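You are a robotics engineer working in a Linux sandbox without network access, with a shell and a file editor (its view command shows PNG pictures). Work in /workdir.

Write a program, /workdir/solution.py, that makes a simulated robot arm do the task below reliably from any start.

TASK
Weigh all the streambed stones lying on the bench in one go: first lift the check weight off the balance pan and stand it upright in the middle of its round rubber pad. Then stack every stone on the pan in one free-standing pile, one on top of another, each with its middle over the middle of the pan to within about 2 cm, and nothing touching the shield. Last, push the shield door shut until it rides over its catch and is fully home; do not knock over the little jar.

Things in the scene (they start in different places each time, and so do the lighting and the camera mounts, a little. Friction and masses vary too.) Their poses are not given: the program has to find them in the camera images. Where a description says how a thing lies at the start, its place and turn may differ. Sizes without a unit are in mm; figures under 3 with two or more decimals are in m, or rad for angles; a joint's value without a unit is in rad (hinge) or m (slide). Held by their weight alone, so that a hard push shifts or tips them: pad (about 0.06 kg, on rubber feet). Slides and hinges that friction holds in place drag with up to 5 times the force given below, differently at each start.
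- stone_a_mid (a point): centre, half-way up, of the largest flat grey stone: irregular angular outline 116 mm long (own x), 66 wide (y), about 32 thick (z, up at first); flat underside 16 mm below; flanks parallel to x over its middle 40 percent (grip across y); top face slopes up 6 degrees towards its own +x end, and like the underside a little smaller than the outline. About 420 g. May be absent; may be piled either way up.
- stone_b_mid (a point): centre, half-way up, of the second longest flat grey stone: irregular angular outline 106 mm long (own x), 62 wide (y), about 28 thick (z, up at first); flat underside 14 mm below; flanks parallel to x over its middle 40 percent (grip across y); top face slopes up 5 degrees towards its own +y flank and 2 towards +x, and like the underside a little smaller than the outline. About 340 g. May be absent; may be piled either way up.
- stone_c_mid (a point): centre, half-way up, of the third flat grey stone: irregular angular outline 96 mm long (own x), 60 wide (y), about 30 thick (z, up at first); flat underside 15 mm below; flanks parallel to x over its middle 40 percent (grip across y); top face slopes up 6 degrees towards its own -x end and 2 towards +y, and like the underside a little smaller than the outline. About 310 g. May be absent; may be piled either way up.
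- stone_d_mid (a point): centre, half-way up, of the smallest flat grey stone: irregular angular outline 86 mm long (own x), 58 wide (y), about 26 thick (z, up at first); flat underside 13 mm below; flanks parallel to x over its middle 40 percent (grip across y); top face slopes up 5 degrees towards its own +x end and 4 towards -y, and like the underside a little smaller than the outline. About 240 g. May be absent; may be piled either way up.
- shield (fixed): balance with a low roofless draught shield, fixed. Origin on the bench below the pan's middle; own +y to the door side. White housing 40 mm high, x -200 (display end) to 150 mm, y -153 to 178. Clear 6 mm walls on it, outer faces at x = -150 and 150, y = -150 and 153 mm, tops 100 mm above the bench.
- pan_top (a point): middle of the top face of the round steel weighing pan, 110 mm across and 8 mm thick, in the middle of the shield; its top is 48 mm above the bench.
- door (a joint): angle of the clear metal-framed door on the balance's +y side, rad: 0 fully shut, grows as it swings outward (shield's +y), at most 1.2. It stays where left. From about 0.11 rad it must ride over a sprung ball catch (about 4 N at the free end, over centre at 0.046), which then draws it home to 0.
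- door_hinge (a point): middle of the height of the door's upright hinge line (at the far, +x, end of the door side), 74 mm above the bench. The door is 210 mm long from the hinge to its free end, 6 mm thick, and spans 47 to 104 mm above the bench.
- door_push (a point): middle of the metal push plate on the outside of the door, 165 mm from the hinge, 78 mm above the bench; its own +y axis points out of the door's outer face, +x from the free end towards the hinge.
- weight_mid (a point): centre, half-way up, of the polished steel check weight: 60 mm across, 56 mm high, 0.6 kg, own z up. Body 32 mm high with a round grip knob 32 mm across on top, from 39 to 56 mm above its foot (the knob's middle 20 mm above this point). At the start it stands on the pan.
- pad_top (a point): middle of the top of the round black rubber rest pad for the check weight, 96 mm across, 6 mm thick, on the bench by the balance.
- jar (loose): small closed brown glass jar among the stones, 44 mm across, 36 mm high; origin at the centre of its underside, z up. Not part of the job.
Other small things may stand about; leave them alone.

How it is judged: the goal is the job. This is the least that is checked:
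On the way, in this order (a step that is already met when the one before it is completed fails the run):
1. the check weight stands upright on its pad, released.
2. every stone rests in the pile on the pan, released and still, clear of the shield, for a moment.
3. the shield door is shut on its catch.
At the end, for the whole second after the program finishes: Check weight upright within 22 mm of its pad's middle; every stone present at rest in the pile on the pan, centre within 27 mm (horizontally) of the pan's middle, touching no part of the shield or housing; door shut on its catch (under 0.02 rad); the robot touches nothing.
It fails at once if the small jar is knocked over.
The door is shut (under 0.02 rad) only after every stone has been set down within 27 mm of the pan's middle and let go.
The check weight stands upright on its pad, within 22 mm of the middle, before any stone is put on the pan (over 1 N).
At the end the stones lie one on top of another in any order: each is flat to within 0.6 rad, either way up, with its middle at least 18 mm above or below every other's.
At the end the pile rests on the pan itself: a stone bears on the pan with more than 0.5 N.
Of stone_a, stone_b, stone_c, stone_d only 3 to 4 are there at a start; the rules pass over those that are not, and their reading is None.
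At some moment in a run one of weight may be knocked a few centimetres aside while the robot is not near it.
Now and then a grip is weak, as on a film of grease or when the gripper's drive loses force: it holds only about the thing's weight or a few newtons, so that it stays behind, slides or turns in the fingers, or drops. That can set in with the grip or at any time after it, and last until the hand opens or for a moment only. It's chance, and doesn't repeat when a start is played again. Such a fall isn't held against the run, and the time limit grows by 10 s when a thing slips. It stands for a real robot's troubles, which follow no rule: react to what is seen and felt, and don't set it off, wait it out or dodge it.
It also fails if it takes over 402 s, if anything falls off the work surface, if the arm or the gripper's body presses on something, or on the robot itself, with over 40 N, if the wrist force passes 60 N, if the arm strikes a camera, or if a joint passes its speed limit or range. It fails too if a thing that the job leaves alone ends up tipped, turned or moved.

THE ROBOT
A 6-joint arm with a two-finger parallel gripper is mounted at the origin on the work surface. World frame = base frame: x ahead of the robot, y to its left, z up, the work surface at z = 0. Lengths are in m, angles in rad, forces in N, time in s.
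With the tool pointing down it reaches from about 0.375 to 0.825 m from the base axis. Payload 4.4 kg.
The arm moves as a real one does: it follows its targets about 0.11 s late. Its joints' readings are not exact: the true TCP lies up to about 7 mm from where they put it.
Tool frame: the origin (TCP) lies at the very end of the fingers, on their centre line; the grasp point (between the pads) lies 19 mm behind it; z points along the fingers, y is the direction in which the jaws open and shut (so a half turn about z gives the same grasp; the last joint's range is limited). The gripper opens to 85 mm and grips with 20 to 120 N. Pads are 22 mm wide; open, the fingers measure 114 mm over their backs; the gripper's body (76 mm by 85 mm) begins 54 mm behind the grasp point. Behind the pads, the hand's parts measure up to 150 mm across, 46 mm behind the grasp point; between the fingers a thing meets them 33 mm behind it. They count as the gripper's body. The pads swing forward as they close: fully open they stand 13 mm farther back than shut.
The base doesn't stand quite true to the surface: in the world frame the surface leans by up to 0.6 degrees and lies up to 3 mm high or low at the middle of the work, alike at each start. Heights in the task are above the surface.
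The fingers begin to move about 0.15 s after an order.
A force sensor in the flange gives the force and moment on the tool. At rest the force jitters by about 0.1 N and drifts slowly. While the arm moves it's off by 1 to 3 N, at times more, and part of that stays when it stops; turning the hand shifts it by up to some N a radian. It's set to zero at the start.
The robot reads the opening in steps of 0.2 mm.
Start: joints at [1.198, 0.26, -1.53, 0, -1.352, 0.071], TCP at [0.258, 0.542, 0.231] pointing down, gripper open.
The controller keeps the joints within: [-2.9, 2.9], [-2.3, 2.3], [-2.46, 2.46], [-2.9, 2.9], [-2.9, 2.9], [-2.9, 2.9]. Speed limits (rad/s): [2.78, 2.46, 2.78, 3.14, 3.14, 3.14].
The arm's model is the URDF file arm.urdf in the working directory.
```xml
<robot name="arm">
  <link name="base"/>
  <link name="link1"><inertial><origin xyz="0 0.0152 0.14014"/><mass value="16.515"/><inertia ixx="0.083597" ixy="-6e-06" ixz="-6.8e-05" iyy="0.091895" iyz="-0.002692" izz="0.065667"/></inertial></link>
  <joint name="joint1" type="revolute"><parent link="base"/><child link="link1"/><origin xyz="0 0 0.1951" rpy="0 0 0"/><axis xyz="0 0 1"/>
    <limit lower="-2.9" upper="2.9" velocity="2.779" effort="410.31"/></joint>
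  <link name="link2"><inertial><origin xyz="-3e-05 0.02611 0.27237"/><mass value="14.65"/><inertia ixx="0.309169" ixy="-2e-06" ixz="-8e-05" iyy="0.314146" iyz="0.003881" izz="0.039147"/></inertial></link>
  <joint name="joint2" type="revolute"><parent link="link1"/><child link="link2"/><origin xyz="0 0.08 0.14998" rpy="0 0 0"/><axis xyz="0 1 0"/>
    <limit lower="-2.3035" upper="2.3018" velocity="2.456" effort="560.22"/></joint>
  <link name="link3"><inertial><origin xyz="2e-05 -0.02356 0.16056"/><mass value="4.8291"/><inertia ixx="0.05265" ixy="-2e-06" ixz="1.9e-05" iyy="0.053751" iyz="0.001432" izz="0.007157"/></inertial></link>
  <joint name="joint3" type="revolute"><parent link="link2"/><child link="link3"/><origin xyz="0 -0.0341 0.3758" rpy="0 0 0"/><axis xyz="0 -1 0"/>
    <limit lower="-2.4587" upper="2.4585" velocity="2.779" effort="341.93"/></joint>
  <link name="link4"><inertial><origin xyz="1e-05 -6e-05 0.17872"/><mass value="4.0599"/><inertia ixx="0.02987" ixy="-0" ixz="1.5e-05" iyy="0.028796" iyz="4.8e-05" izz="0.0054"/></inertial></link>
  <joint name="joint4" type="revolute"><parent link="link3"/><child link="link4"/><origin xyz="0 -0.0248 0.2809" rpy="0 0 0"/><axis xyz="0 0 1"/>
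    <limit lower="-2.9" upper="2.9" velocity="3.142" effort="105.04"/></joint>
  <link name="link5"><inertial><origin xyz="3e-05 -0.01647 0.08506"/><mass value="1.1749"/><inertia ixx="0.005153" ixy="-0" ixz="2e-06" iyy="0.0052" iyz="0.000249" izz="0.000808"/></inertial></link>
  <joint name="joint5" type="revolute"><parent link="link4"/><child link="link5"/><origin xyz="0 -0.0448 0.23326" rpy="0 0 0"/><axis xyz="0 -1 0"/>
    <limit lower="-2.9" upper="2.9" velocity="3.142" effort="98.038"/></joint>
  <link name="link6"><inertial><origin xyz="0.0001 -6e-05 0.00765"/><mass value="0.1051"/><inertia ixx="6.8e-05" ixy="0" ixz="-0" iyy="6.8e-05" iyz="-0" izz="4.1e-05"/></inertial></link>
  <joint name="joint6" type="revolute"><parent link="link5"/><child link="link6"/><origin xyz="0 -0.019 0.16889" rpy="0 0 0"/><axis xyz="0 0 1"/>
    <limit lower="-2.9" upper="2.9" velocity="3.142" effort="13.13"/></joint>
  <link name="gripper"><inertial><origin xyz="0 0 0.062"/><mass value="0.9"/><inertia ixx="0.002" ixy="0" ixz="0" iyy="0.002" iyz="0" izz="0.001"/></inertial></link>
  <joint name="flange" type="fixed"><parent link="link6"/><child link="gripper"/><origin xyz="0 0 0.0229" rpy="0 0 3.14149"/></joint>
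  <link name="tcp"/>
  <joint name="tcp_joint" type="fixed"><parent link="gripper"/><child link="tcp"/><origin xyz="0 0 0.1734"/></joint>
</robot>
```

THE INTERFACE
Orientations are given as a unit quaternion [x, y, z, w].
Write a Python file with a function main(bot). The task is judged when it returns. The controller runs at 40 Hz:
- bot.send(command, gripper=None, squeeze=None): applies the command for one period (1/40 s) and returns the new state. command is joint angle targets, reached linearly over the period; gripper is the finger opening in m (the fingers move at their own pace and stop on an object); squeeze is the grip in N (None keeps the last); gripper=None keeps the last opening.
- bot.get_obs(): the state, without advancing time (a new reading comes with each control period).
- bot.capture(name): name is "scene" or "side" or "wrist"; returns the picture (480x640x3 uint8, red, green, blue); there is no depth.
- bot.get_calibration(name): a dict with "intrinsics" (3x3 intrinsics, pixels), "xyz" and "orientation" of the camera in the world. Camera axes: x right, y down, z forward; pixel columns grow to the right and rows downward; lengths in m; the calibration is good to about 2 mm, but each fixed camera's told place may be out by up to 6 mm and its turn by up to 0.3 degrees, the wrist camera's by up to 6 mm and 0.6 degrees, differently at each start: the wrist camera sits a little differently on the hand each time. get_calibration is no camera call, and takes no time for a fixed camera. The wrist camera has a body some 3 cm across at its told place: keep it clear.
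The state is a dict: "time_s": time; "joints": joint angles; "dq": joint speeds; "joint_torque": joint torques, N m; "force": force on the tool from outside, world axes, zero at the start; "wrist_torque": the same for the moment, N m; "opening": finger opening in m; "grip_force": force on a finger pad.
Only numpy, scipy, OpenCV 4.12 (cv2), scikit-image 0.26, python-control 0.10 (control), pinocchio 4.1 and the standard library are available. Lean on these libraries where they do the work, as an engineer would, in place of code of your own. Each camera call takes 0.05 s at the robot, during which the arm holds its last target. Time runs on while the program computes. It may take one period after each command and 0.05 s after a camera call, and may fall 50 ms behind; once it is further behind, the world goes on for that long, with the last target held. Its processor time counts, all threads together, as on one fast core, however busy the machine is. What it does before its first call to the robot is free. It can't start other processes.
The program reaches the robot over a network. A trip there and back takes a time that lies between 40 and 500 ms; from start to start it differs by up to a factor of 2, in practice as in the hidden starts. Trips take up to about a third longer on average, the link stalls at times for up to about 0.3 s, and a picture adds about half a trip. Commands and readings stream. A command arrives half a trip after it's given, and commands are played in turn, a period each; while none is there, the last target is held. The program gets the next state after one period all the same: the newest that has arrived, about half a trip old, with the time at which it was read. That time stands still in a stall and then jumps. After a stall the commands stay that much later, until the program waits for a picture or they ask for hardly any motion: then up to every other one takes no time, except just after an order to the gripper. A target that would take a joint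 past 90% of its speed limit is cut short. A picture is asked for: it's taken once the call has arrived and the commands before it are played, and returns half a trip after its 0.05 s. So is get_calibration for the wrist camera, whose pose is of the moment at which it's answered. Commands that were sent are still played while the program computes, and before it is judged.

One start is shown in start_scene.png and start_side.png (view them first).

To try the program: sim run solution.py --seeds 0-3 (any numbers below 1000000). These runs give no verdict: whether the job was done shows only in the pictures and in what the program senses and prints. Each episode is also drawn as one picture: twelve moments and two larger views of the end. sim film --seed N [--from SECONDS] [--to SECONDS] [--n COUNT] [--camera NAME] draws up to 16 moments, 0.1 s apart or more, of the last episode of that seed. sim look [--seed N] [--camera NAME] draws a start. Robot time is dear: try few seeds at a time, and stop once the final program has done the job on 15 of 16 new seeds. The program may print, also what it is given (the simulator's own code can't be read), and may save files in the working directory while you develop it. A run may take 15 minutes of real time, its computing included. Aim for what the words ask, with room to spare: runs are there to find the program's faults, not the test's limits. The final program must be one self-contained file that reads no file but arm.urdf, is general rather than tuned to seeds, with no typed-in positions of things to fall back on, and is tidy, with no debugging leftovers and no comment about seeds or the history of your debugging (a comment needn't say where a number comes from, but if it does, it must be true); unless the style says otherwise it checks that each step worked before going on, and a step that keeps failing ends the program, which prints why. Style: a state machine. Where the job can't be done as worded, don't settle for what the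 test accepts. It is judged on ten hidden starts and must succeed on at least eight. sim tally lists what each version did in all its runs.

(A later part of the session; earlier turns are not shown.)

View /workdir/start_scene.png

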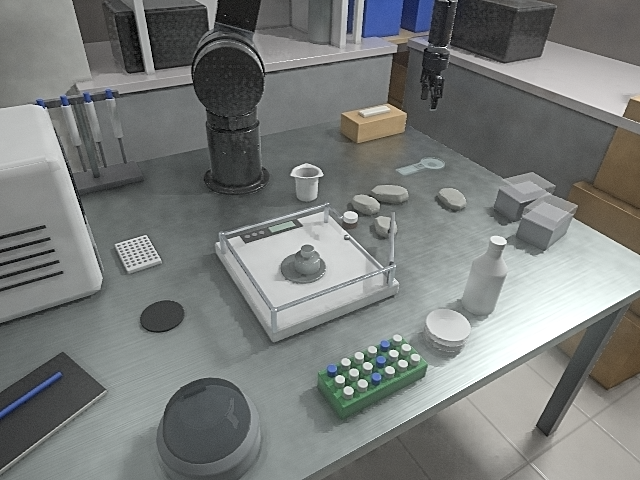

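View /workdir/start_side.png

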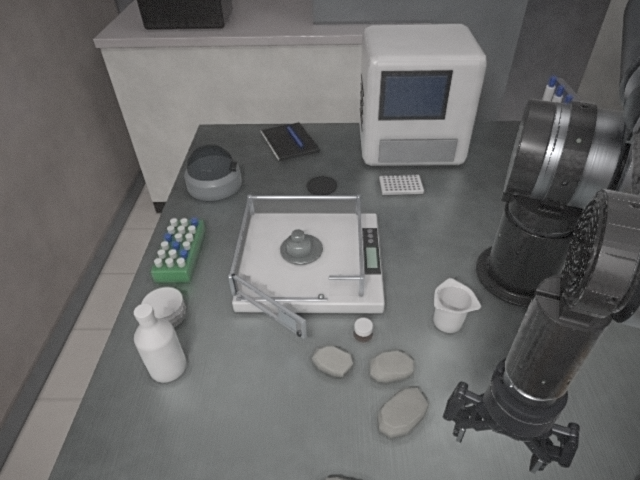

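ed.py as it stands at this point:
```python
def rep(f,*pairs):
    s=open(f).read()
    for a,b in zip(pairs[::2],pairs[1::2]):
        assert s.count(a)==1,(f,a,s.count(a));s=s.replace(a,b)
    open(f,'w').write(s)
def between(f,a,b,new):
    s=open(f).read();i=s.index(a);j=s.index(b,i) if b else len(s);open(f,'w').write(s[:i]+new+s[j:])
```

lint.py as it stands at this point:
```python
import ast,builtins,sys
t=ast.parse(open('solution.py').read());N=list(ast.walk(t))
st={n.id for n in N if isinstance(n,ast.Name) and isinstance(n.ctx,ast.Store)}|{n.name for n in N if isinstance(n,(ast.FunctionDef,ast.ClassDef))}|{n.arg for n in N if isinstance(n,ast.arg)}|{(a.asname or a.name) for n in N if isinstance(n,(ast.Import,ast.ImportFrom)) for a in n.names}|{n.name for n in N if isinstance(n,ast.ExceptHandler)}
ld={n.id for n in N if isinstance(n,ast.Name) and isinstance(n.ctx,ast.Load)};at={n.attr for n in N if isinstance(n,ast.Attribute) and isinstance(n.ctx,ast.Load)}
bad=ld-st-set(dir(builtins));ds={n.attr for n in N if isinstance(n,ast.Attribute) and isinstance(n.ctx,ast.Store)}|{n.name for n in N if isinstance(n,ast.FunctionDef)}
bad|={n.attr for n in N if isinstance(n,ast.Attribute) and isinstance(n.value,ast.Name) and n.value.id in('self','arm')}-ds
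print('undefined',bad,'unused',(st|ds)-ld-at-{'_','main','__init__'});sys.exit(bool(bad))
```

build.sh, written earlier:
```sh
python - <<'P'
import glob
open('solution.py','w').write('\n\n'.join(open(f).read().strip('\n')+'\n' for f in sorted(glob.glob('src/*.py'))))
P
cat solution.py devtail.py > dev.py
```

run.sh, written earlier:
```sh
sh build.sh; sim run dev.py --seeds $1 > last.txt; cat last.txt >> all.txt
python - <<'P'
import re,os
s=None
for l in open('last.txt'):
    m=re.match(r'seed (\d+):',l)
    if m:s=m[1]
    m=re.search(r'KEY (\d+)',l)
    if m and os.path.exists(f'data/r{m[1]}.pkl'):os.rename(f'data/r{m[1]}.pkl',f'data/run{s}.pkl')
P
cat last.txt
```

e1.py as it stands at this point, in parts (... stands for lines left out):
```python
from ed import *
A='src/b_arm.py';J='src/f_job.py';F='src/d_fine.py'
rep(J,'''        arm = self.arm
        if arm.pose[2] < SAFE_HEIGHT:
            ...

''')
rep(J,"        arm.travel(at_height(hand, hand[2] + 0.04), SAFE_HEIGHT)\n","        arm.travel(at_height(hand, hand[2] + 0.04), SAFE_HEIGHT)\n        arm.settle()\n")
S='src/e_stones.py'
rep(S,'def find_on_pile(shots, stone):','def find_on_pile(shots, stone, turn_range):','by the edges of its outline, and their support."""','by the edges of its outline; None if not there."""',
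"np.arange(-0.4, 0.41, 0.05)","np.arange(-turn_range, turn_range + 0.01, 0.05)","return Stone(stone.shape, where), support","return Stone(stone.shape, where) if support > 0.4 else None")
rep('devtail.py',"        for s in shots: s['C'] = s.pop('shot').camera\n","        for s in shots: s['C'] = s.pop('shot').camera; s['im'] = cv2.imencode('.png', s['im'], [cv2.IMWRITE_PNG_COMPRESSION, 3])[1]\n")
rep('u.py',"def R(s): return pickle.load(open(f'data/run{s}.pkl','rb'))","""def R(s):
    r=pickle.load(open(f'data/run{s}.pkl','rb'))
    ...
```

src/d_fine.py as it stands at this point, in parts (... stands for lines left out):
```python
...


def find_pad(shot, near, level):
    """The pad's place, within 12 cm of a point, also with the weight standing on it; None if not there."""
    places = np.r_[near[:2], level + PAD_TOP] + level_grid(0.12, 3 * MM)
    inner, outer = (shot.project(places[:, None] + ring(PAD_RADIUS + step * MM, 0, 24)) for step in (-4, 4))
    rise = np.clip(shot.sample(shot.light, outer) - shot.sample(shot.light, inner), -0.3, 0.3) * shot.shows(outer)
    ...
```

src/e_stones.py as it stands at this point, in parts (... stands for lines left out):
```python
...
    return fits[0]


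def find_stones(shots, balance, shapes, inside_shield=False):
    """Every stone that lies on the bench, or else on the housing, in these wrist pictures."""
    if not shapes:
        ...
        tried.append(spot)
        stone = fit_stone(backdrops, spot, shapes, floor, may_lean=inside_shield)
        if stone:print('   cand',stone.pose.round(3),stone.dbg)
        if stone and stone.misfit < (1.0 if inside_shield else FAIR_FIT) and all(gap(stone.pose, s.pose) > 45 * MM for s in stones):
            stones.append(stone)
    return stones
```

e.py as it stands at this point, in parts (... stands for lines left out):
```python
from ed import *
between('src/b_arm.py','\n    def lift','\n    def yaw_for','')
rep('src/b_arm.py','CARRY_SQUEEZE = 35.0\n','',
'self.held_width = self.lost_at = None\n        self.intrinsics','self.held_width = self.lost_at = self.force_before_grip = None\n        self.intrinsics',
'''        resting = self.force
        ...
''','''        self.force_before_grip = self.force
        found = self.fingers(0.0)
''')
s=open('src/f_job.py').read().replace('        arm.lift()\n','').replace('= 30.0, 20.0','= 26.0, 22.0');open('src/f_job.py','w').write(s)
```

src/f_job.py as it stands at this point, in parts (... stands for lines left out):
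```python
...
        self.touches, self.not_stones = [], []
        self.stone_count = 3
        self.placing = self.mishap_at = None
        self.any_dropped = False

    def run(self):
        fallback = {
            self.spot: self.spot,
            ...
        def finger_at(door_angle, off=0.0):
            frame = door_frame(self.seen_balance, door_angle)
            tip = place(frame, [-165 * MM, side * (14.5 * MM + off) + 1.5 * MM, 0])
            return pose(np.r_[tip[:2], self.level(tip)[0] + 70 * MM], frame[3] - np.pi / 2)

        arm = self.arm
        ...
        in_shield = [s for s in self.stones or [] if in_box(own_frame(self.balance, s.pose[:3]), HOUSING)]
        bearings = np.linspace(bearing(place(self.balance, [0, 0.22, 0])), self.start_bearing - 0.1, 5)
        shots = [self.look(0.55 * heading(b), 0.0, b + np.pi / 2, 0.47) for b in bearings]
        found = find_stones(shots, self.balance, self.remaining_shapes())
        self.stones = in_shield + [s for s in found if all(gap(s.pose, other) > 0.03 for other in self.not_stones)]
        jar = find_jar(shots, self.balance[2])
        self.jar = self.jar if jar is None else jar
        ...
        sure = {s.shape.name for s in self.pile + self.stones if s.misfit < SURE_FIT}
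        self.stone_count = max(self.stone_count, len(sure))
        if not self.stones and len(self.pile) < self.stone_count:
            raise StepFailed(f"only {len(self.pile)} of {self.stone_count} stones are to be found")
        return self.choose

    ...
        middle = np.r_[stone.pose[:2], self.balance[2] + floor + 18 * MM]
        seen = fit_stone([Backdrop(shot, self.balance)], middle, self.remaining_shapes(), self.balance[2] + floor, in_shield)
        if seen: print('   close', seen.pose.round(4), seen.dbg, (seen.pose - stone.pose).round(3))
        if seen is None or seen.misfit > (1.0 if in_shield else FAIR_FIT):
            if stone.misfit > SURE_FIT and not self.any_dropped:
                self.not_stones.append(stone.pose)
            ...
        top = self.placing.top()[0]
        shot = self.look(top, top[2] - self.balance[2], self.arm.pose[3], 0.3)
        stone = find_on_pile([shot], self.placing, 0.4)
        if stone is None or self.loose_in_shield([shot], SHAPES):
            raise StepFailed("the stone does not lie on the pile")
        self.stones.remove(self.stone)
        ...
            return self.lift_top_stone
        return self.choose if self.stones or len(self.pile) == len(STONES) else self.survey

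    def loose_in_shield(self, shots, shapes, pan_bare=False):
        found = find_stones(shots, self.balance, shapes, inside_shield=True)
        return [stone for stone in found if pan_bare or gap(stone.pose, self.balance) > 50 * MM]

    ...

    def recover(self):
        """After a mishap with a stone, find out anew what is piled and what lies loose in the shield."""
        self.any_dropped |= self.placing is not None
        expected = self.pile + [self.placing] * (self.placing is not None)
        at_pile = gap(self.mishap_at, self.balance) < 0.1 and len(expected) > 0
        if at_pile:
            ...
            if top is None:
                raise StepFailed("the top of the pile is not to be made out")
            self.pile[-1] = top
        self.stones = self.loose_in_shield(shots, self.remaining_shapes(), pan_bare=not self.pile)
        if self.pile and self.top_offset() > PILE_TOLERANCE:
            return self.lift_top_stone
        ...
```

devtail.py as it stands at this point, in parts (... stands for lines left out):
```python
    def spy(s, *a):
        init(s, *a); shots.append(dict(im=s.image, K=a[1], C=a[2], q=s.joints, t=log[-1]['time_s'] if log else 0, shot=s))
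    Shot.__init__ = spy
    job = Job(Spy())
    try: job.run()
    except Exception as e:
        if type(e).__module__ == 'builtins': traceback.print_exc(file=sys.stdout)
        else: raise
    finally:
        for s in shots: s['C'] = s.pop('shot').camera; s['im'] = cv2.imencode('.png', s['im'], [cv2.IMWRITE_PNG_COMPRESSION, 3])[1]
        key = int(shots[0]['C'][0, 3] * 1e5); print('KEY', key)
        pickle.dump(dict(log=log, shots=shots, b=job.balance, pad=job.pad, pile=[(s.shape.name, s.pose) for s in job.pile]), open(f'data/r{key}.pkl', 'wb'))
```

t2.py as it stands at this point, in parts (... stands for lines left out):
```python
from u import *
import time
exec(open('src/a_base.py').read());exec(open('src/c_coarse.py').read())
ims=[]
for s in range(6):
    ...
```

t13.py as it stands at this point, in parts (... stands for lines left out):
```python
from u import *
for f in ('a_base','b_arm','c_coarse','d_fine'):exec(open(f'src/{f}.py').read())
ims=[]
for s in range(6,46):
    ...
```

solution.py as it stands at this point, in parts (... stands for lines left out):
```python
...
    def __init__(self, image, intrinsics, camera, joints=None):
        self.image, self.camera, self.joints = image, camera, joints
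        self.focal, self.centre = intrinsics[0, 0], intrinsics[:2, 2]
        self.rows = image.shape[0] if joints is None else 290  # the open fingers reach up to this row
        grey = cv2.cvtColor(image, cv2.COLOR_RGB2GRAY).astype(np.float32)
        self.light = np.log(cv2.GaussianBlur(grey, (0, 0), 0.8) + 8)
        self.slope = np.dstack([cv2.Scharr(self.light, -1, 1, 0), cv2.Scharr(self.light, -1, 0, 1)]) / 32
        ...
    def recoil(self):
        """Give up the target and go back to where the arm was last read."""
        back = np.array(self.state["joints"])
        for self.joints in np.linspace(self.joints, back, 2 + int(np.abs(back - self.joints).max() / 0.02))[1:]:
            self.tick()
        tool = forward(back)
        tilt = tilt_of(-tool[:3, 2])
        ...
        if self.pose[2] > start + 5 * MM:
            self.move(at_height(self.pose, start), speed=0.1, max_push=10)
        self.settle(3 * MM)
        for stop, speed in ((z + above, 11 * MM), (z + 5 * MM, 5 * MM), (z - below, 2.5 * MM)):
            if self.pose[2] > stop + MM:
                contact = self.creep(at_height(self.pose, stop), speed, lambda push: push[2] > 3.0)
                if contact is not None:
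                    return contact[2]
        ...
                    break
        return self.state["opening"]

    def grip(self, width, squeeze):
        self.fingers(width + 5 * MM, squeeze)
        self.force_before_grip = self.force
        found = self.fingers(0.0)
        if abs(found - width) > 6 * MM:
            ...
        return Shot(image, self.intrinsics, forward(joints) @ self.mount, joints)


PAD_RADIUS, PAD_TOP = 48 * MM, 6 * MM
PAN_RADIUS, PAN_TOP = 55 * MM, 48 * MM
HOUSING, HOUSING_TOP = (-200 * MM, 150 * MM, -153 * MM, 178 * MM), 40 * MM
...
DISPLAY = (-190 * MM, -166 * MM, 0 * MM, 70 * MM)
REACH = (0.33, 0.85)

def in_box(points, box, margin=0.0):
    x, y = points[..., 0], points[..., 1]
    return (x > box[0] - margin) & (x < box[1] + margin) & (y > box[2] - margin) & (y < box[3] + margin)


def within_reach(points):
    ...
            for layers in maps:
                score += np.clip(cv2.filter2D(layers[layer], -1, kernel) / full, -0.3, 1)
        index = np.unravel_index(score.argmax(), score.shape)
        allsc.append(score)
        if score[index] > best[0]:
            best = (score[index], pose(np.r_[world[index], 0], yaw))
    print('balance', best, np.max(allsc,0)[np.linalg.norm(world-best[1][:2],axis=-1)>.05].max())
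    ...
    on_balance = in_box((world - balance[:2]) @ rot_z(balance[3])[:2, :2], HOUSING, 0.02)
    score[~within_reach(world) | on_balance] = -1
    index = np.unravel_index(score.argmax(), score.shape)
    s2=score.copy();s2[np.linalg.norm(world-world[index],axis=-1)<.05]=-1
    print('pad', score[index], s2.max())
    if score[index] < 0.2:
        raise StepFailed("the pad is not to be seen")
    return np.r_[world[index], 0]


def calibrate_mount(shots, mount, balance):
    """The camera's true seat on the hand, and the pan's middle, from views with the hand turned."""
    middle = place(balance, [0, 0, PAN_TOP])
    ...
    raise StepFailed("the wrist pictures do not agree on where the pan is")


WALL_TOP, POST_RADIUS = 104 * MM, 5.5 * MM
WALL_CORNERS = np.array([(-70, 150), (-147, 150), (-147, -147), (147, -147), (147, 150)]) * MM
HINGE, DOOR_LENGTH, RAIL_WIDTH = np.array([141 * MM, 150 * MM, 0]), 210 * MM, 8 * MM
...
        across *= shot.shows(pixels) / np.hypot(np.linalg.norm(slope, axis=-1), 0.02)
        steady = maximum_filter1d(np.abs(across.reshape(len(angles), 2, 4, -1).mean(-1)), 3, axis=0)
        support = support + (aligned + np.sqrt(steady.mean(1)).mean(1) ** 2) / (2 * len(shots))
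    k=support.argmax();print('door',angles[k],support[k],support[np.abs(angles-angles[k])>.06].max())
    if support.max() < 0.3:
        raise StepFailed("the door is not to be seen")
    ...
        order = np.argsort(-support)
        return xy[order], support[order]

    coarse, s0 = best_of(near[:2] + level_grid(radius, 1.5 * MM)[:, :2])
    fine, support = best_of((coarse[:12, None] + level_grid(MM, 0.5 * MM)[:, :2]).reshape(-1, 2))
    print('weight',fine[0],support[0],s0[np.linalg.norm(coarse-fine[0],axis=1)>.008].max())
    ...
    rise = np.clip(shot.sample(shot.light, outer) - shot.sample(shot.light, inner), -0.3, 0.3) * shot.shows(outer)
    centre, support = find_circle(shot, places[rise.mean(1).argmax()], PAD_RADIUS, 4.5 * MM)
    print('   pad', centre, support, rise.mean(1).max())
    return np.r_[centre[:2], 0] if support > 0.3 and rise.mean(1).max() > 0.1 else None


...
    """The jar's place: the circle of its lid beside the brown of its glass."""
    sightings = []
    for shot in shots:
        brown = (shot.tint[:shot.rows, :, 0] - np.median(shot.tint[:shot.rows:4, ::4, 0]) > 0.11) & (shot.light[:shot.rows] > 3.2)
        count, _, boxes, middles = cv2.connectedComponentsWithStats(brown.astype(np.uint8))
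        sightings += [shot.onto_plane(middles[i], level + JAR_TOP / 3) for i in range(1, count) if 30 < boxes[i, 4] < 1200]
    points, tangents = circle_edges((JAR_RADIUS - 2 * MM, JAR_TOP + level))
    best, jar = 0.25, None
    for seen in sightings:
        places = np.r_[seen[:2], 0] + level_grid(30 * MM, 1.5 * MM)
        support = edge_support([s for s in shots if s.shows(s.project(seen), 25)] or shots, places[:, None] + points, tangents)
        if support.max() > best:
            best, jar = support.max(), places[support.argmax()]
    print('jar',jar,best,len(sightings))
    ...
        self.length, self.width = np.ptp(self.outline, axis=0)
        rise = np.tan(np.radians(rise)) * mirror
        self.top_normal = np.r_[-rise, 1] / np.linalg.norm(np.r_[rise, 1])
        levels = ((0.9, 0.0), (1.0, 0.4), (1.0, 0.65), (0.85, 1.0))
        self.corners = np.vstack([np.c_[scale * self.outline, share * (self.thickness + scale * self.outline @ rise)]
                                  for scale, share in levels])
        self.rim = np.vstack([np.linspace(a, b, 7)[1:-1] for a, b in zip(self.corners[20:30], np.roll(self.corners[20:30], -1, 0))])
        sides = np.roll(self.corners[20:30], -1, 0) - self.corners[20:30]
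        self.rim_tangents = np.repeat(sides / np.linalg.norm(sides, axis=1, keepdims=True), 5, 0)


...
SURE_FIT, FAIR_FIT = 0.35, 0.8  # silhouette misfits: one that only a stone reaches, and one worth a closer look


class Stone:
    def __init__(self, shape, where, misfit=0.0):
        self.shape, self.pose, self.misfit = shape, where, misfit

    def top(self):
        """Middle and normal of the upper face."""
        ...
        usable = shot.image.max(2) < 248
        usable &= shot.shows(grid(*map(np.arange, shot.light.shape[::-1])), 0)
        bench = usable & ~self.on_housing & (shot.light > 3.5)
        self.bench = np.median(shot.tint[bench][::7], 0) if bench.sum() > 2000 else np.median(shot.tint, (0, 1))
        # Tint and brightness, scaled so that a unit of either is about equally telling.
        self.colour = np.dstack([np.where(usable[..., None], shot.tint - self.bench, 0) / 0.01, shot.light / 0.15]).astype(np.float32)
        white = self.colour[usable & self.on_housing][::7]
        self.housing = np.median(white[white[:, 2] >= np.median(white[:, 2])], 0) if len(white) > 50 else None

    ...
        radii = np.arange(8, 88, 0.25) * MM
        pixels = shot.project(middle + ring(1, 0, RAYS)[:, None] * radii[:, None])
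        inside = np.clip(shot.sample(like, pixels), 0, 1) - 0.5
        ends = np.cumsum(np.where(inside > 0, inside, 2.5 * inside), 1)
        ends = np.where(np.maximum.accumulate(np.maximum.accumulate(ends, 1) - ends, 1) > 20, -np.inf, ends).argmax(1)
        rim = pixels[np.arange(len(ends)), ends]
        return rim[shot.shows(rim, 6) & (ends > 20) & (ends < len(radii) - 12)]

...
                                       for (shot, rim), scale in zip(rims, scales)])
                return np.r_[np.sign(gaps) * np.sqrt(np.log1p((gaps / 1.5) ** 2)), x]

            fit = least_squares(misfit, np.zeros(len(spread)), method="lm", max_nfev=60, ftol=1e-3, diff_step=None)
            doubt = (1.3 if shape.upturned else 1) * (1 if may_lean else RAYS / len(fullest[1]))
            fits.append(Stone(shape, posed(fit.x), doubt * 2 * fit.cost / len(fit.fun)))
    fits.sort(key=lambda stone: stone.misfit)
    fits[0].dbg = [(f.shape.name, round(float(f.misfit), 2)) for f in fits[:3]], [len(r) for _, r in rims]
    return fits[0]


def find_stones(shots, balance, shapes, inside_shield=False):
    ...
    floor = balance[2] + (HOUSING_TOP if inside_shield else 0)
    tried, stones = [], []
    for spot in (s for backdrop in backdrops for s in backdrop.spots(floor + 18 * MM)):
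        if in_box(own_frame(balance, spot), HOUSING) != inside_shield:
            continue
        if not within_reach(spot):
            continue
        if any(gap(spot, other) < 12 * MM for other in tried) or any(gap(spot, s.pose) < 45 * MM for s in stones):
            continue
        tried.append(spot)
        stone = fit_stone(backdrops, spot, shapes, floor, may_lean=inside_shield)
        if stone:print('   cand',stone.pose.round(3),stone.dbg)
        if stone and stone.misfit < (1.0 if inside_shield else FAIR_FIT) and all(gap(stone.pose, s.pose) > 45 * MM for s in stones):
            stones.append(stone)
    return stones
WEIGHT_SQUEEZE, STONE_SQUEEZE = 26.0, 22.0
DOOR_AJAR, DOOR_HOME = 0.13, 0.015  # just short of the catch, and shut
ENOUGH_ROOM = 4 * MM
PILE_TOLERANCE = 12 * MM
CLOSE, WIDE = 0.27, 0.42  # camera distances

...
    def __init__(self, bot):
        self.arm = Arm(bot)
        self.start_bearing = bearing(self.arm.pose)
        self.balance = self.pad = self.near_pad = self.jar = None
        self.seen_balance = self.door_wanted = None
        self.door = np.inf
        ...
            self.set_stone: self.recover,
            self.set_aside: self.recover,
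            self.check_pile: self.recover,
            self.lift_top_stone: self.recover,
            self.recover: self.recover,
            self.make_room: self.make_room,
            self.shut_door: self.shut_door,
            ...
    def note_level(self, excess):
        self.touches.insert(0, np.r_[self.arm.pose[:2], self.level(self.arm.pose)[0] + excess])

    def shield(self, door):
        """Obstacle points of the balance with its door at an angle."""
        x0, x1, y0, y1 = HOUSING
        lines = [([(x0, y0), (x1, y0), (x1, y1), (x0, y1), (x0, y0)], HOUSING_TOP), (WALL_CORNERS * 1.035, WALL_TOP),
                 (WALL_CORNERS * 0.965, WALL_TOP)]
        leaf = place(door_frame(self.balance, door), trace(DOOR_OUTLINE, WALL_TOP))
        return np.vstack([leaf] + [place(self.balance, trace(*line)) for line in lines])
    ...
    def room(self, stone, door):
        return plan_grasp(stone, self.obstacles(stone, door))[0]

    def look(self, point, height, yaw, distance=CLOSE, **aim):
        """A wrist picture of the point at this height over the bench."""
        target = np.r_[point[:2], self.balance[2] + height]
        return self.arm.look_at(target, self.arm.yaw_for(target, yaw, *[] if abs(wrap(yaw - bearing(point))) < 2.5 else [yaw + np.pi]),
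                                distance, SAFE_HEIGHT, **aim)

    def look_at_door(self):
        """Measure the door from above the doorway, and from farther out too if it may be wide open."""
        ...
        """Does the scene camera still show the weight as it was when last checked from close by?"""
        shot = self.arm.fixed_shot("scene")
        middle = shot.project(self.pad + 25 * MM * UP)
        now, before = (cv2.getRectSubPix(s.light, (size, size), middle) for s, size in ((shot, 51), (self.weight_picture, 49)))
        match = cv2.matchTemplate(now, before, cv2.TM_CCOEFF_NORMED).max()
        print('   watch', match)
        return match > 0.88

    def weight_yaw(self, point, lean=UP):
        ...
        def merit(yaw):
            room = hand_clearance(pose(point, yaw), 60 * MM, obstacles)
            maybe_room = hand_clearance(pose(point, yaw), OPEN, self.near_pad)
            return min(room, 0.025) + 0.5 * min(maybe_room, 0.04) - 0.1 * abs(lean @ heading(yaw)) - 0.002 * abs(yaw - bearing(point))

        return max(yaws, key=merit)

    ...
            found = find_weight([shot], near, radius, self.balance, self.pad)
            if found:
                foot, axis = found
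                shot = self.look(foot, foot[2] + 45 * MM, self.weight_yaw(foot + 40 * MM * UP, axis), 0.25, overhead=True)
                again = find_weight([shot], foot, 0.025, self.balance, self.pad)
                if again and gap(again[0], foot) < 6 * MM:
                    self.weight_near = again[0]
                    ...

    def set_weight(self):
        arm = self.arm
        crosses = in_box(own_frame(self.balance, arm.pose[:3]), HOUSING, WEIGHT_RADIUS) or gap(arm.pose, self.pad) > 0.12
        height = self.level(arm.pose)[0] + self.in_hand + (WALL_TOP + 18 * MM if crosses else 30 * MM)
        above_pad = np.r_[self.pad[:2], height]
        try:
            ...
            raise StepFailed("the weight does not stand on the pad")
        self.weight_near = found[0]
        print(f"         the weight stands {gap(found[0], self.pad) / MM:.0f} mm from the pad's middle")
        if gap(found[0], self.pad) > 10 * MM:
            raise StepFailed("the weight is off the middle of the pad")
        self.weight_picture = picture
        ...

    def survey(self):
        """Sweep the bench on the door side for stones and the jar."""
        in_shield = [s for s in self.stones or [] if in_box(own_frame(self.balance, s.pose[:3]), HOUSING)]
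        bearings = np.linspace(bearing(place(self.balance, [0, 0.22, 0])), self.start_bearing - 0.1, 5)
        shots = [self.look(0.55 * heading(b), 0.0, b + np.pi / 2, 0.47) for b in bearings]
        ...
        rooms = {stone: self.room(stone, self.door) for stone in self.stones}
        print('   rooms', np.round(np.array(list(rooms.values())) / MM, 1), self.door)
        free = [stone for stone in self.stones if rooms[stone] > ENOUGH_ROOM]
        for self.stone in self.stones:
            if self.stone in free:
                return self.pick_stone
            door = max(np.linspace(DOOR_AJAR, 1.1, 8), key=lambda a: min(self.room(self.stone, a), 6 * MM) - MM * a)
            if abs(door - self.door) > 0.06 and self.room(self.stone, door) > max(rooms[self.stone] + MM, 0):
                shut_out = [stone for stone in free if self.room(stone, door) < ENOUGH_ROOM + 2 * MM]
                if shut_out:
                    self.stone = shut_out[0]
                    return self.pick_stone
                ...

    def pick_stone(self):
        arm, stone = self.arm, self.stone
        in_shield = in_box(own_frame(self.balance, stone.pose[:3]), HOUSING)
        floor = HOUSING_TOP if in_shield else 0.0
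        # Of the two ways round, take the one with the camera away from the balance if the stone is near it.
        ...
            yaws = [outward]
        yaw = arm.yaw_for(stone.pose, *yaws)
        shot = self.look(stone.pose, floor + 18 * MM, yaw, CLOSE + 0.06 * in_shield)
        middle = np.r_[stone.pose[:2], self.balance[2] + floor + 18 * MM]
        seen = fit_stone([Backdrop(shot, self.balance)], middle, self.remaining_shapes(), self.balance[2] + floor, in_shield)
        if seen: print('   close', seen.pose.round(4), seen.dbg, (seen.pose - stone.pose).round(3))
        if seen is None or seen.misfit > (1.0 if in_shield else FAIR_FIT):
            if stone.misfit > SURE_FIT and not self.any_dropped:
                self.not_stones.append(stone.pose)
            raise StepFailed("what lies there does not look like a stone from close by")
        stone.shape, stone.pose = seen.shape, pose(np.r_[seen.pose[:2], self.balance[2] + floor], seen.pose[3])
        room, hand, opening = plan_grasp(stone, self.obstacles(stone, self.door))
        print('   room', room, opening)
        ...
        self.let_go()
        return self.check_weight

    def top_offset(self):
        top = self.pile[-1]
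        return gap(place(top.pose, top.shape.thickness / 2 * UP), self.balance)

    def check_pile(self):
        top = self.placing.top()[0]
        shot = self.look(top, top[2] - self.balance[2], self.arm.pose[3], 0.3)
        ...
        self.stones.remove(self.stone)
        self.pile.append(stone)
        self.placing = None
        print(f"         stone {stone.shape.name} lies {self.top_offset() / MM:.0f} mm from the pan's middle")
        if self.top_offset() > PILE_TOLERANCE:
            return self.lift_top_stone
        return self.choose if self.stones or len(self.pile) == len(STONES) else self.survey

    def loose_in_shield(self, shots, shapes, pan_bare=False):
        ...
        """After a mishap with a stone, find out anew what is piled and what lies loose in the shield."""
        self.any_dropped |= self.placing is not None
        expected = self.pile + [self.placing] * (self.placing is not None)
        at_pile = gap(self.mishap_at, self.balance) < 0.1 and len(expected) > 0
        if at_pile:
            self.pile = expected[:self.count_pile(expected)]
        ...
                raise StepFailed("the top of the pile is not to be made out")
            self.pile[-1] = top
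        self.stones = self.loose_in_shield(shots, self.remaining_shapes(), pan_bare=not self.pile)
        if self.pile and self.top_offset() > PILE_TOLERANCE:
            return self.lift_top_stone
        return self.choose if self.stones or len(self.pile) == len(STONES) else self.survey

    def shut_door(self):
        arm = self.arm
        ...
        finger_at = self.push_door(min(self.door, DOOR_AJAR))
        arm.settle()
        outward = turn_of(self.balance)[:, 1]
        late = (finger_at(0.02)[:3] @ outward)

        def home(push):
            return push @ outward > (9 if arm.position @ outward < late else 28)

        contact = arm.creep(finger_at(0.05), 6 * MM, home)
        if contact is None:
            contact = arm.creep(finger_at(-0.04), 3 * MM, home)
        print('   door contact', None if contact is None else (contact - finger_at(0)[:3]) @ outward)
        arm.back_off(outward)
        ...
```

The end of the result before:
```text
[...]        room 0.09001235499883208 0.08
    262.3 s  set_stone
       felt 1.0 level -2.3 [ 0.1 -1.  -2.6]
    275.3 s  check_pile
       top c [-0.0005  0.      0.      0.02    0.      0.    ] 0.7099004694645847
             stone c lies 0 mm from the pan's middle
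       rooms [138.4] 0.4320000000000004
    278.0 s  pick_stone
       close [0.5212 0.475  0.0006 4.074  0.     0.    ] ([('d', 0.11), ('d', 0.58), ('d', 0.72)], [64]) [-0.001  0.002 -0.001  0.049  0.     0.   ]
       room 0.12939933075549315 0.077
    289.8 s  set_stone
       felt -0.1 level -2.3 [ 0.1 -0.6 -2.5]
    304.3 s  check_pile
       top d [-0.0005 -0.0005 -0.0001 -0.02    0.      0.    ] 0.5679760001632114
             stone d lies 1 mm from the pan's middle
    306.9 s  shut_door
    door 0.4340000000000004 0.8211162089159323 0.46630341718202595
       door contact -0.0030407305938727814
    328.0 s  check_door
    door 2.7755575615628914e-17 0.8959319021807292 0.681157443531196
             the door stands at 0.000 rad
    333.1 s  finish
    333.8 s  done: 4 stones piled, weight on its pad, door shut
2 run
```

```bash
cd /workdir && cat > e.py <<'E'
from ed import *
rep('src/d_fine.py','within 12 cm of a point','within 16 cm of a point','level_grid(0.12, 3 * MM)','level_grid(0.16, 3 * MM)')
rep('src/e_stones.py','def find_stones(shots, balance, shapes, inside_shield=False):','def find_stones(shots, balance, shapes, max_misfit, inside_shield=False):',
'(1.0 if inside_shield else FAIR_FIT)','max_misfit')
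rep('src/f_job.py','self.remaining_shapes())\n        self.stones = in_shield','self.remaining_shapes(), FAIR_FIT)\n        self.stones = in_shield',
'        self.any_dropped = False\n','        self.any_dropped = False\n        self.shield_fit = 1.0  # the misfit allowed to a stone in the shield, where shadows blur its outline\n',
'''            raise StepFailed(f"only {len''','''            self.shield_fit *= 1.3
            raise StepFailed(f"only {len''',
'(1.0 if in_shield else FAIR_FIT)','(self.shield_fit if in_shield else FAIR_FIT)',
'''        if stone is None or self.loose_in_shield([shot], SHAPES):''',
'''        waiting = [other.pose for other in self.stones if other is not self.stone]
        fallen = [s for s in self.loose_in_shield([shot], SHAPES, FAIR_FIT) if all(gap(s.pose, p) > 0.03 for p in waiting)]
        if stone is None or fallen:''',
'shots, shapes, pan_bare=False):','shots, shapes, max_misfit, pan_bare=False):','shapes, inside_shield=True)','shapes, max_misfit, inside_shield=True)',
'self.remaining_shapes(), pan_bare=not self.pile)','self.remaining_shapes(), self.shield_fit, pan_bare=not self.pile)',
'''        self.any_dropped |= self.placing is not None
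''','''        if self.placing is not None:
            self.any_dropped = True
            self.look_at_door()
''')
rep('devtail.py','    job = Job(Spy())\n','''    job = Job(Spy())
    if os.path.exists('force.txt'):
        todo = set(open('force.txt').read().split()); wu, ch = Job.weight_undisturbed, Job.choose
        def wu2(s):
            if s.arm.held_width and 'aside' in todo: todo.remove('aside'); return False
            return wu(s)
        def choose(s):
            if 'open' in todo: todo.remove('open'); s.door_wanted = 1.1; return s.make_room
            return ch(s)
        Job.weight_undisturbed, Job.choose = wu2, choose
''')
E
python e.py && echo "open aside" > force.txt && echo "['not w and n==2 and r<.003 and z<.135']" > inject.txt && sh run.sh 42
```

```text
undefined set() unused {None}
seed 42: ran (146.53 s, 4.62 s of it while the program computed)
  peaks (forces smoothed over 0.04 s; joint_speed as a share of its limit): {'wrist_N': 13.71, 'joint_speed': 0.68}
  printed:
      0.0 s  spot
      0.0 s  measure_balance
       pan 0.78   pan 0.67   pan 0.68   pan 0.66   pan 0.75calib [ 2.3422 -0.4121 -0.2365 -2.7025 -2.4844 -0.3995 -7.2395  3.3182] [0.3031 0.2941 0.442  0.8098 0.9388]
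    door 0.4760000000000004 0.8376454379276135 0.48015452826659055
     25.1 s  measure_pad
       pad [ 0.5064 -0.478  -0.0013] 0.8449989790390556 0.3
     29.5 s  pick_weight
    weight [ 0.4068 -0.2562] 0.33329793181258993 0.2074332079127207
    weight [ 0.3968 -0.2567] 0.6327678130704023 0.2900008220694175
    weight [ 0.3953 -0.2572] 0.619650767631385 0.387903493313127
    weight [ 0.3963 -0.2567] 0.6296486200917024 0.29851907870440075
       felt -2.8 level 0.0 [-2.  -2.2  0.9]
     55.4 s  set_weight
       felt 1.4 level 0.0 [-1.4 -2.3 -5.4]
     68.5 s  check_weight
       pad [ 0.5065 -0.4781 -0.0013] 0.8582833658165312 0.3
       pad [ 0.5065 -0.4781 -0.0013] 0.861049165404008 0.3
    weight [ 0.514  -0.4741] 0.6694559359968071 0.2939444599823233
             the weight stands 9 mm from the pad's middle
     72.3 s  survey
       cand [ 0.483  0.186 -0.002  1.103  0.     0.   ] ([('d', 0.23), ('d', 0.68), ('c', 0.77)], [64])
       cand [ 0.334  0.259 -0.01   2.814  0.     0.   ] ([('d', 2.2), ('c', 2.34), ('c', 2.52)], [64])
       cand [ 0.627  0.302 -0.005  4.41   0.     0.   ] ([('c', 0.12), ('c', 0.62), ('b', 0.72)], [64])
       cand [ 0.389  0.357 -0.002 -0.778  0.     0.   ] ([('b', 0.09), ('b', 0.56), ('a', 0.79)], [64])
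       cand [ 0.463  0.459 -0.001  3.66   0.     0.   ] ([('a', 0.16), ('a', 0.46), ('b', 1.38)], [64])
    jar [0.3201 0.2637 0.    ] 0.7116508932445661 3
             stones still to pile: d, c, b, a
     84.9 s  make_room
    door 0.48600000000000043 0.9202475878941276 0.39256625120242805
     99.8 s  make_room failed: the hand cannot reach [ 0.549  0.032  0.07  -2.753  0.     0.   ]
    101.5 s  make_room
    door 0.8960000000000008 0.7476098219179597 0.3470792482240622
    113.8 s  make_room failed: the hand cannot reach [ 0.544  0.03   0.07  -2.742  0.     0.   ]
    115.5 s  make_room
    door 0.8980000000000008 0.7518336003575745 0.3547379007565674
    128.4 s  make_room failed: the hand cannot reach [ 0.544  0.03   0.07  -2.742  0.     0.   ]
    130.1 s  make_room
    door 0.8920000000000008 0.7151271522577017 0.3328945476929408
    142.3 s  make_room failed: the hand cannot reach [ 0.544  0.03   0.07  -2.741  0.     0.   ]
    stopped: make_room keeps failing: the hand cannot reach [ 0.544  0.03   0.07  -2.741  0.     0.   ]
1 run
```

```bash
cd /workdir && python - <<'E' && sh run.sh 42 | grep -v -E "cand|close|room |weight \[|pad \["
from ed import *
rep('src/f_job.py','frame[3] - np.pi / 2)','frame[3] + np.pi / 2)')
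E
```

```text
undefined set() unused {None}
seed 42: ran (303.41 s, 6.27 s of it while the program computed)
  peaks (forces smoothed over 0.04 s; joint_speed as a share of its limit): {'wrist_N': 30.3, 'joint_speed': 0.68}
  printed:
      0.0 s  spot
      0.0 s  measure_balance
       pan 0.78   pan 0.67   pan 0.68   pan 0.66   pan 0.75calib [ 2.3422 -0.4121 -0.2365 -2.7025 -2.4844 -0.3995 -7.2395  3.3182] [0.3031 0.2941 0.442  0.8098 0.9388]
    door 0.4800000000000004 0.8129149339864872 0.4267229548829722
     25.1 s  measure_pad
     29.5 s  pick_weight
       felt -2.8 level 0.0 [-2.1 -2.2  0.7]
     55.7 s  set_weight
       felt 1.6 level 0.0 [-1.2 -2.4 -5.3]
     68.7 s  check_weight
             the weight stands 10 mm from the pad's middle
     72.6 s  survey
    jar [0.3202 0.2637 0.    ] 0.7153235707631243 3
             stones still to pile: d, c, b, a
     85.0 s  make_room
    door 0.4760000000000004 0.8658566293592762 0.44128607200651376
    door 1.094000000000001 0.5813986081860067 0.4080954705130151
       rooms [ 67.2  14.6 107.2  48.2] 1.094000000000001
    105.3 s  pick_stone
       felt 1.1 level 0.0 [ 0.8 -0.7  0.3]
    121.4 s  set_stone
    126.1 s  set_aside
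       felt 0.0 level 1.1 [ 0.6 -1.4 -3.9]
    141.7 s  check_weight
             the weight stands 10 mm from the pad's middle
       rooms [ 56.9  13.5 107.2  48.2] 1.094000000000001
    149.7 s  pick_stone
    162.9 s  set_stone
       felt -3.8 level 1.1 [ 0.7 -1.9 -3.8]
    181.2 s  check_pile
       top a [ 0.001  -0.0005  0.      0.04    0.      0.    ] 0.7166298520356795
             stone a lies 1 mm from the pan's middle
       rooms [ 28.3 107.2  48.2] 1.094000000000001
    184.0 s  pick_stone
    195.6 s  set_stone
       felt -2.6 level 1.1 [-1.5 -2.9 -2.3]
    211.8 s  check_pile
       top b [ 0. -0.  0. -0.  0.  0.] 0.7554498976650256
             stone b lies 0 mm from the pan's middle
       rooms [107.2  48.2] 1.094000000000001
    216.3 s  pick_stone
       felt 0.1 level 1.1 [-2.1 -1.6  0.3]
    232.8 s  set_stone
    INJECT not w and n==2 and r<.003 and z<.135 [-0.0002 -0.0004  0.1422] 238.7833
       felt 24.9 level 1.2 [-2.6 -1.7  0.1]
    240.8 s  check_pile
       top c [-0.004  -0.0075  0.0001  0.      0.      0.    ] 0.7040801040100443
             stone c lies 8 mm from the pan's middle
       rooms [48.2] 1.094000000000001
    243.4 s  pick_stone
    253.9 s  set_stone
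       felt -2.4 level 1.2 [-1.7 -1.3 -2.1]
    269.2 s  check_pile
       top d [0.0005 0.0005 0.0001 0.02   0.     0.    ] 0.7469679504762335
             stone d lies 1 mm from the pan's middle
    271.7 s  shut_door
    door 1.112000000000001 0.771971894630864 0.43115576019681273
       door contact -0.002542207375335823
    296.2 s  check_door
    door -0.003999999999999976 0.8948119161996482 0.5172405276632227
             the door stands at -0.004 rad
    299.4 s  finish
    300.1 s  done: 4 stones piled, weight on its pad, door shut
1 run
```

```bash
cd /workdir && rm -f force.txt inject.txt && cp -r src src_dbg && cat > e.py <<'E'
from ed import *
import re
s=open('src/a_base.py').read()
open('src/a_base.py','w').write('''"""Move the check weight to its pad, pile the stones on the balance pan and shut the shield door.

The job is a state machine (class Job). The fixed cameras give rough places; the wrist camera, calibrated
on the pan at the start, gives fine ones; heights are found by touch. Each step is checked by sight or
feel, a failed step goes to a state that finds out what happened, and one that keeps failing ends the run.
"""
'''+s)
rep('src/a_base.py','''        self.rows = image.shape[0] if joints is None else 290  # the open fingers reach up to this row
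''','''        self.rows = image.shape[0] if joints is None else 290  # in wrist pictures the fingers begin here
''')
rep('src/b_arm.py','''        for self.joints in np.linspace(self.joints, back, 2 + int(np.abs(back - self.joints).max() / 0.02))[1:]:
''','''        for joints in np.linspace(self.joints, back, 2 + int(np.abs(back - self.joints).max() / 0.02))[1:]:
            self.joints = joints
''','''        for stop, speed in ((z + above, 11 * MM), (z + 5 * MM, 5 * MM), (z - below, 2.5 * MM)):''',
'''        for stop, speed, touch in ((z + above, 11 * MM, 5.0), (z + 5 * MM, 5 * MM, 3.0), (z - below, 2.5 * MM, 3.0)):''','push[2] > 3.0','push[2] > touch',
'''    def grip(self, width, squeeze):
''','''    def grip(self, width, squeeze):
        """Close on a thing of this width, and from then on watch that it stays in the fingers."""
''')
rep('src/c_coarse.py','PAD_RADIUS, PAD_TOP = 48','''# ---------------------------------------------------------------- rough places, from the fixed cameras

# Boxes are (x from, x to, y from, y to) in the balance's own frame.
PAD_RADIUS, PAD_TOP = 48''','0.85)\n\ndef in_box','0.85)\n\n\ndef in_box',';allsc=[]','','        allsc.append(score)\n','',
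'''    s2=score.copy();s2[np.linalg.norm(world-world[index],axis=-1)<.05]=-1
''','')
rep('src/d_fine.py','def calibrate_mount','''# ---------------------------------------------------------------- fine places, from the wrist camera

@@

def calibrate_mount''','coarse, s0 =','coarse, _ =','''    k=support.argmax();print(''','''    print(''',
'''    return np.r_[centre[:2], 0] if''','''    return np.r_[centre[:2], 0] if''',
'''        brown = (shot.tint[:shot.rows, :, 0] - np.median(shot.tint[:shot.rows:4, ::4, 0]) > 0.11) & (shot.light[:shot.rows] > 3.2)
''','''        warmth = shot.tint[:shot.rows, :, 0]
        brown = (warmth - np.median(warmth[::4, ::4]) > 0.11) & (shot.light[:shot.rows] > 3.2)
''','''        sightings += [shot.onto_plane(middles[i], level + JAR_TOP / 3) for i in range(1, count) if 30 < boxes[i, 4] < 1200]
''','''        sightings += [shot.onto_plane(middles[i], level + JAR_TOP / 3)
                      for i in range(1, count) if 30 < boxes[i, cv2.CC_STAT_AREA] < 1200]
''','''        support = edge_support([s for s in shots if s.shows(s.project(seen), 25)] or shots, places[:, None] + points, tangents)
''','''        showing = [shot for shot in shots if shot.shows(shot.project(seen), 25)] or shots
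        support = edge_support(showing, places[:, None] + points, tangents)
''')
s=open('src/d_fine.py').read();i=s.index('WALL_TOP, POST');j=s.index('def rail');c=s[i:j];s=(s[:i]+s[j:]).replace('@@\n',c.rstrip()+'\n\n');open('src/d_fine.py','w').write(s)
rep('src/e_stones.py','''        self.rim = np.vstack([np.linspace(a, b, 7)[1:-1] for a, b in zip(self.corners[20:30], np.roll(self.corners[20:30], -1, 0))])
        sides = np.roll(self.corners[20:30], -1, 0) - self.corners[20:30]
''','''        shoulder = self.corners.reshape(len(levels), -1, 3)[2]
        sides = np.roll(shoulder, -1, 0) - shoulder
        self.rim = np.vstack([np.linspace(corner, corner + side, 7)[1:-1] for corner, side in zip(shoulder, sides)])
''','''(0.85, 1.0))
''','''(0.85, 1.0))  # scale of the outline, share of the height
''','''        self.colour = np.dstack([np.where(usable[..., None], shot.tint - self.bench, 0) / 0.01, shot.light / 0.15]).astype(np.float32)
''','''        tint = np.where(usable[..., None], shot.tint - bench_tint, 0)
        self.colour = np.dstack([tint / 0.01, shot.light / 0.15]).astype(np.float32)
''','self.bench = np.median','bench_tint = np.median',', diff_step=None','',
'''        ends = np.cumsum(np.where(inside > 0, inside, 2.5 * inside), 1)
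        ends = np.where(np.maximum.accumulate(np.maximum.accumulate(ends, 1) - ends, 1) > 20, -np.inf, ends).argmax(1)
''','''        # A ray ends where its tally of stone colour peaks, before the first long stretch of backdrop.
        tally = np.cumsum(np.where(inside > 0, inside, 2.5 * inside), 1)
        past_backdrop = np.maximum.accumulate(np.maximum.accumulate(tally, 1) - tally, 1) > 20
        ends = np.where(past_backdrop, -np.inf, tally).argmax(1)
''','''    fits.sort(key=lambda stone: stone.misfit)
    fits[0].dbg = [(f.shape.name, round(float(f.misfit), 2)) for f in fits[:3]], [len(r) for _, r in rims]
    return fits[0]
''','''    return min(fits, key=lambda stone: stone.misfit)
''','''        if stone:print('   cand',stone.pose.round(3),stone.dbg)
''','','''inside_shield:
            continue
        if not within_reach(spot):
''','''inside_shield or not within_reach(spot):
''','''class Stone:
''','''class Stone:
    """A shape at a pose, with how badly it fitted the pictures."""

''')
rep('src/f_job.py',"        if seen: print('   close', seen.pose.round(4), seen.dbg, (seen.pose - stone.pose).round(3))\n",'',
'''        return self.arm.look_at(target, self.arm.yaw_for(target, yaw, *[] if abs(wrap(yaw - bearing(point))) < 2.5 else [yaw + np.pi]),
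                                distance, SAFE_HEIGHT, **aim)
''','''        yaws = [yaw] if abs(wrap(yaw - bearing(point))) < 2.5 else [yaw, yaw + np.pi]
        return self.arm.look_at(target, self.arm.yaw_for(target, *yaws), distance, SAFE_HEIGHT, overhead)
''','distance=CLOSE, **aim','distance=CLOSE, overhead=False',
'''        now, before = (cv2.getRectSubPix(s.light, (size, size), middle) for s, size in ((shot, 51), (self.weight_picture, 49)))
        match = cv2.matchTemplate(now, before, cv2.TM_CCOEFF_NORMED).max()
''','''        now = cv2.getRectSubPix(shot.light, (51, 51), middle)
        before = cv2.getRectSubPix(self.weight_picture.light, (49, 49), middle)
''','return match > 0.88','return cv2.matchTemplate(now, before, cv2.TM_CCOEFF_NORMED).max() > 0.88',
'''            return min(room, 0.025) + 0.5 * min(maybe_room, 0.04) - 0.1 * abs(lean @ heading(yaw)) - 0.002 * abs(yaw - bearing(point))
''','''            awkward = 0.1 * abs(lean @ heading(yaw)) + 0.002 * abs(yaw - bearing(point))
            return min(room, 0.025) + 0.5 * min(maybe_room, 0.04) - awkward
''','''                shot = self.look(foot, foot[2] + 45 * MM, self.weight_yaw(foot + 40 * MM * UP, axis), 0.25, overhead=True)
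''','''                yaw = self.weight_yaw(foot + 40 * MM * UP, axis)
                shot = self.look(foot, foot[2] + 45 * MM, yaw, 0.25, overhead=True)
''','''        crosses = in_box(own_frame(self.balance, arm.pose[:3]), HOUSING, WEIGHT_RADIUS) or gap(arm.pose, self.pad) > 0.12
''','''        crosses = self.over_housing(arm.pose, WEIGHT_RADIUS) or gap(arm.pose, self.pad) > 0.12
''','in_box(own_frame(self.balance, s.pose[:3]), HOUSING)','self.over_housing(s.pose)','in_box(own_frame(self.balance, stone.pose[:3]), HOUSING)','self.over_housing(stone.pose)',
'gap(self.mishap_at, self.balance) < 0.1 and','self.over_housing(self.mishap_at) and',
'''    def shield(self, door):''','''    def over_housing(self, point, margin=0.0):
        return in_box(own_frame(self.balance, point[:3]), HOUSING, margin)

    def shield(self, door):''',
'''        lines = [([(x0, y0), (x1, y0), (x1, y1), (x0, y1), (x0, y0)], HOUSING_TOP), (WALL_CORNERS * 1.035, WALL_TOP),
                 (WALL_CORNERS * 0.965, WALL_TOP)]''','''        lines = [([(x0, y0), (x1, y0), (x1, y1), (x0, y1), (x0, y0)], HOUSING_TOP),
                 (WALL_CORNERS * 1.035, WALL_TOP), (WALL_CORNERS * 0.965, WALL_TOP)]''',
'self.pad) > 10 * MM:','self.pad) > WEIGHT_TOLERANCE:','PILE_TOLERANCE = 12 * MM','WEIGHT_TOLERANCE, PILE_TOLERANCE = 8 * MM, 12 * MM',
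'''        for self.stone in self.stones:
            if self.stone in free:
                return self.pick_stone
            door = max(np.linspace(DOOR_AJAR, 1.1, 8), key=lambda a: min(self.room(self.stone, a), 6 * MM) - MM * a)
            if abs(door - self.door) > 0.06 and self.room(self.stone, door) > max(rooms[self.stone] + MM, 0):
                shut_out = [stone for stone in free if self.room(stone, door) < ENOUGH_ROOM + 2 * MM]
''','''        for stone in self.stones:
            if stone in free:
                self.stone = stone
                return self.pick_stone
            door = max(np.linspace(DOOR_AJAR, 1.1, 8), key=lambda a: min(self.room(stone, a), 6 * MM) - MM * a)
            if abs(door - self.door) > 0.06 and self.room(stone, door) > max(rooms[stone] + MM, 0):
                shut_out = [other for other in free if self.room(other, door) < ENOUGH_ROOM + 2 * MM]
''','''        middle = np.r_[stone.pose[:2], self.balance[2] + floor + 18 * MM]
        seen = fit_stone([Backdrop(shot, self.balance)], middle, self.remaining_shapes(), self.balance[2] + floor, in_shield)
''','''        base = np.r_[stone.pose[:2], self.balance[2] + floor]
        seen = fit_stone([Backdrop(shot, self.balance)], base + 18 * MM * UP, self.remaining_shapes(), base[2], in_shield)
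''','np.r_[seen.pose[:2], self.balance[2] + floor]','np.r_[seen.pose[:2], base[2]]',
'''    def top_offset(self):
        top = self.pile[-1]
        return gap(place(top.pose, top.shape.thickness / 2 * UP), self.balance)

''','','''        print(f"         stone {stone.shape.name} lies {self.top_offset() / MM:.0f} mm from the pan's middle")
        if self.top_offset() > PILE_TOLERANCE:
            return self.lift_top_stone
''','''        return self.check_centred

    def check_centred(self):
        if self.pile:
            top = self.pile[-1]
            offset = gap(place(top.pose, top.shape.thickness / 2 * UP), self.balance)
            print(f"         stone {top.shape.name} lies {offset / MM:.0f} mm from the pan's middle")
            if offset > PILE_TOLERANCE:
                raise StepFailed("the top stone lies off the middle of the pan")
''','''        if self.pile and self.top_offset() > PILE_TOLERANCE:
            return self.lift_top_stone
        return self.choose if self.stones or len(self.pile) == len(STONES) else self.survey
''','''        return self.check_centred
''','''            self.lift_top_stone: self.recover,
''','''            self.check_centred: self.lift_top_stone,
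            self.lift_top_stone: self.recover,
''','late = (finger_at(0.02)[:3] @ outward)','nearly_home = finger_at(0.02)[:3] @ outward','outward < late','outward < nearly_home',
'''        def home(push):
''','''        def home(push):
            """The catch may take a hard push; once it is passed, a light one means the door's stop."""
''','''        contact = arm.creep(finger_at(0.05), 6 * MM, home)
        if contact is None:
            contact = arm.creep(''','''        if arm.creep(finger_at(0.05), 6 * MM, home) is None:
            arm.creep(''','''        fallen = [s for s in self.loose_in_shield([shot], SHAPES, FAIR_FIT) if all(gap(s.pose, p) > 0.03 for p in waiting)]
        if stone is None or fallen:''','''        loose = self.loose_in_shield([shot], SHAPES, FAIR_FIT)
        if stone is None or any(all(gap(other.pose, known) > 0.03 for known in waiting) for other in loose):''')
between('src/f_job.py','        self.balance = self.pad = self.near_pad','        self.shield_fit','''        self.balance = self.seen_balance = None  # its pose, and the same as seen from over the door
        self.door, self.door_wanted = np.inf, None
        self.pad = self.near_pad = self.jar = None
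        self.weight_near = self.weight_picture = None
        self.stones, self.pile = None, []  # still to be piled, and piled from the bottom up
        self.stone_count, self.not_stones = 3, []
        self.stone = self.placing = None  # the stone in work, and the same where it is meant to go
        self.in_hand = self.origin = None  # how the load sits in the fingers, and where it was taken
        self.touches = []  # points of the bench as the arm has felt it
        self.mishap_at, self.any_dropped = None, False
''')
for f in 'c_coarse d_fine e_stones f_job'.split():
    s=open(f'src/{f}.py').read();s=re.sub(r"^ *print\('.*\n",'',s,flags=re.M);open(f'src/{f}.py','w').write(s)
E
python e.py && cat build.sh && sh build.sh && python lint.py; grep -n "print" solution.py; awk 'length>120{print FILENAME":"NR": "length}' solution.py; wc -l solution.py
```

```text
python - <<'P'
import glob
open('solution.py','w').write('\n\n'.join(open(f).read().strip('\n')+'\n' for f in sorted(glob.glob('src/*.py'))))
P
cat solution.py devtail.py > dev.py
undefined set() unused {None}
980:                print(f"stopped before {name}: out of time")
982:            print(f"{self.arm.time:5.1f} s  {name}")
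986:                print(f"{self.arm.time:5.1f} s  {name} failed: {why}")
991:                    print(f"stopped: {name} keeps failing: {why}")
994:        print(f"{self.arm.time:5.1f} s  done: {len(self.pile)} stones piled, weight on its pad, door shut")
1197:        print(f"         the weight stands {gap(found[0], self.pad) / MM:.0f} mm from the pad's middle")
1216:        print(f"         stones still to pile: {', '.join(s.shape.name for s in self.stones) or 'none'}")
1377:            print(f"         stone {top.shape.name} lies {offset / MM:.0f} mm from the pan's middle")
1437:        print(f"         the door stands at {self.door:.3f} rad")
solution.py:772: 122
solution.py:1271: 122
1450 solution.py
```

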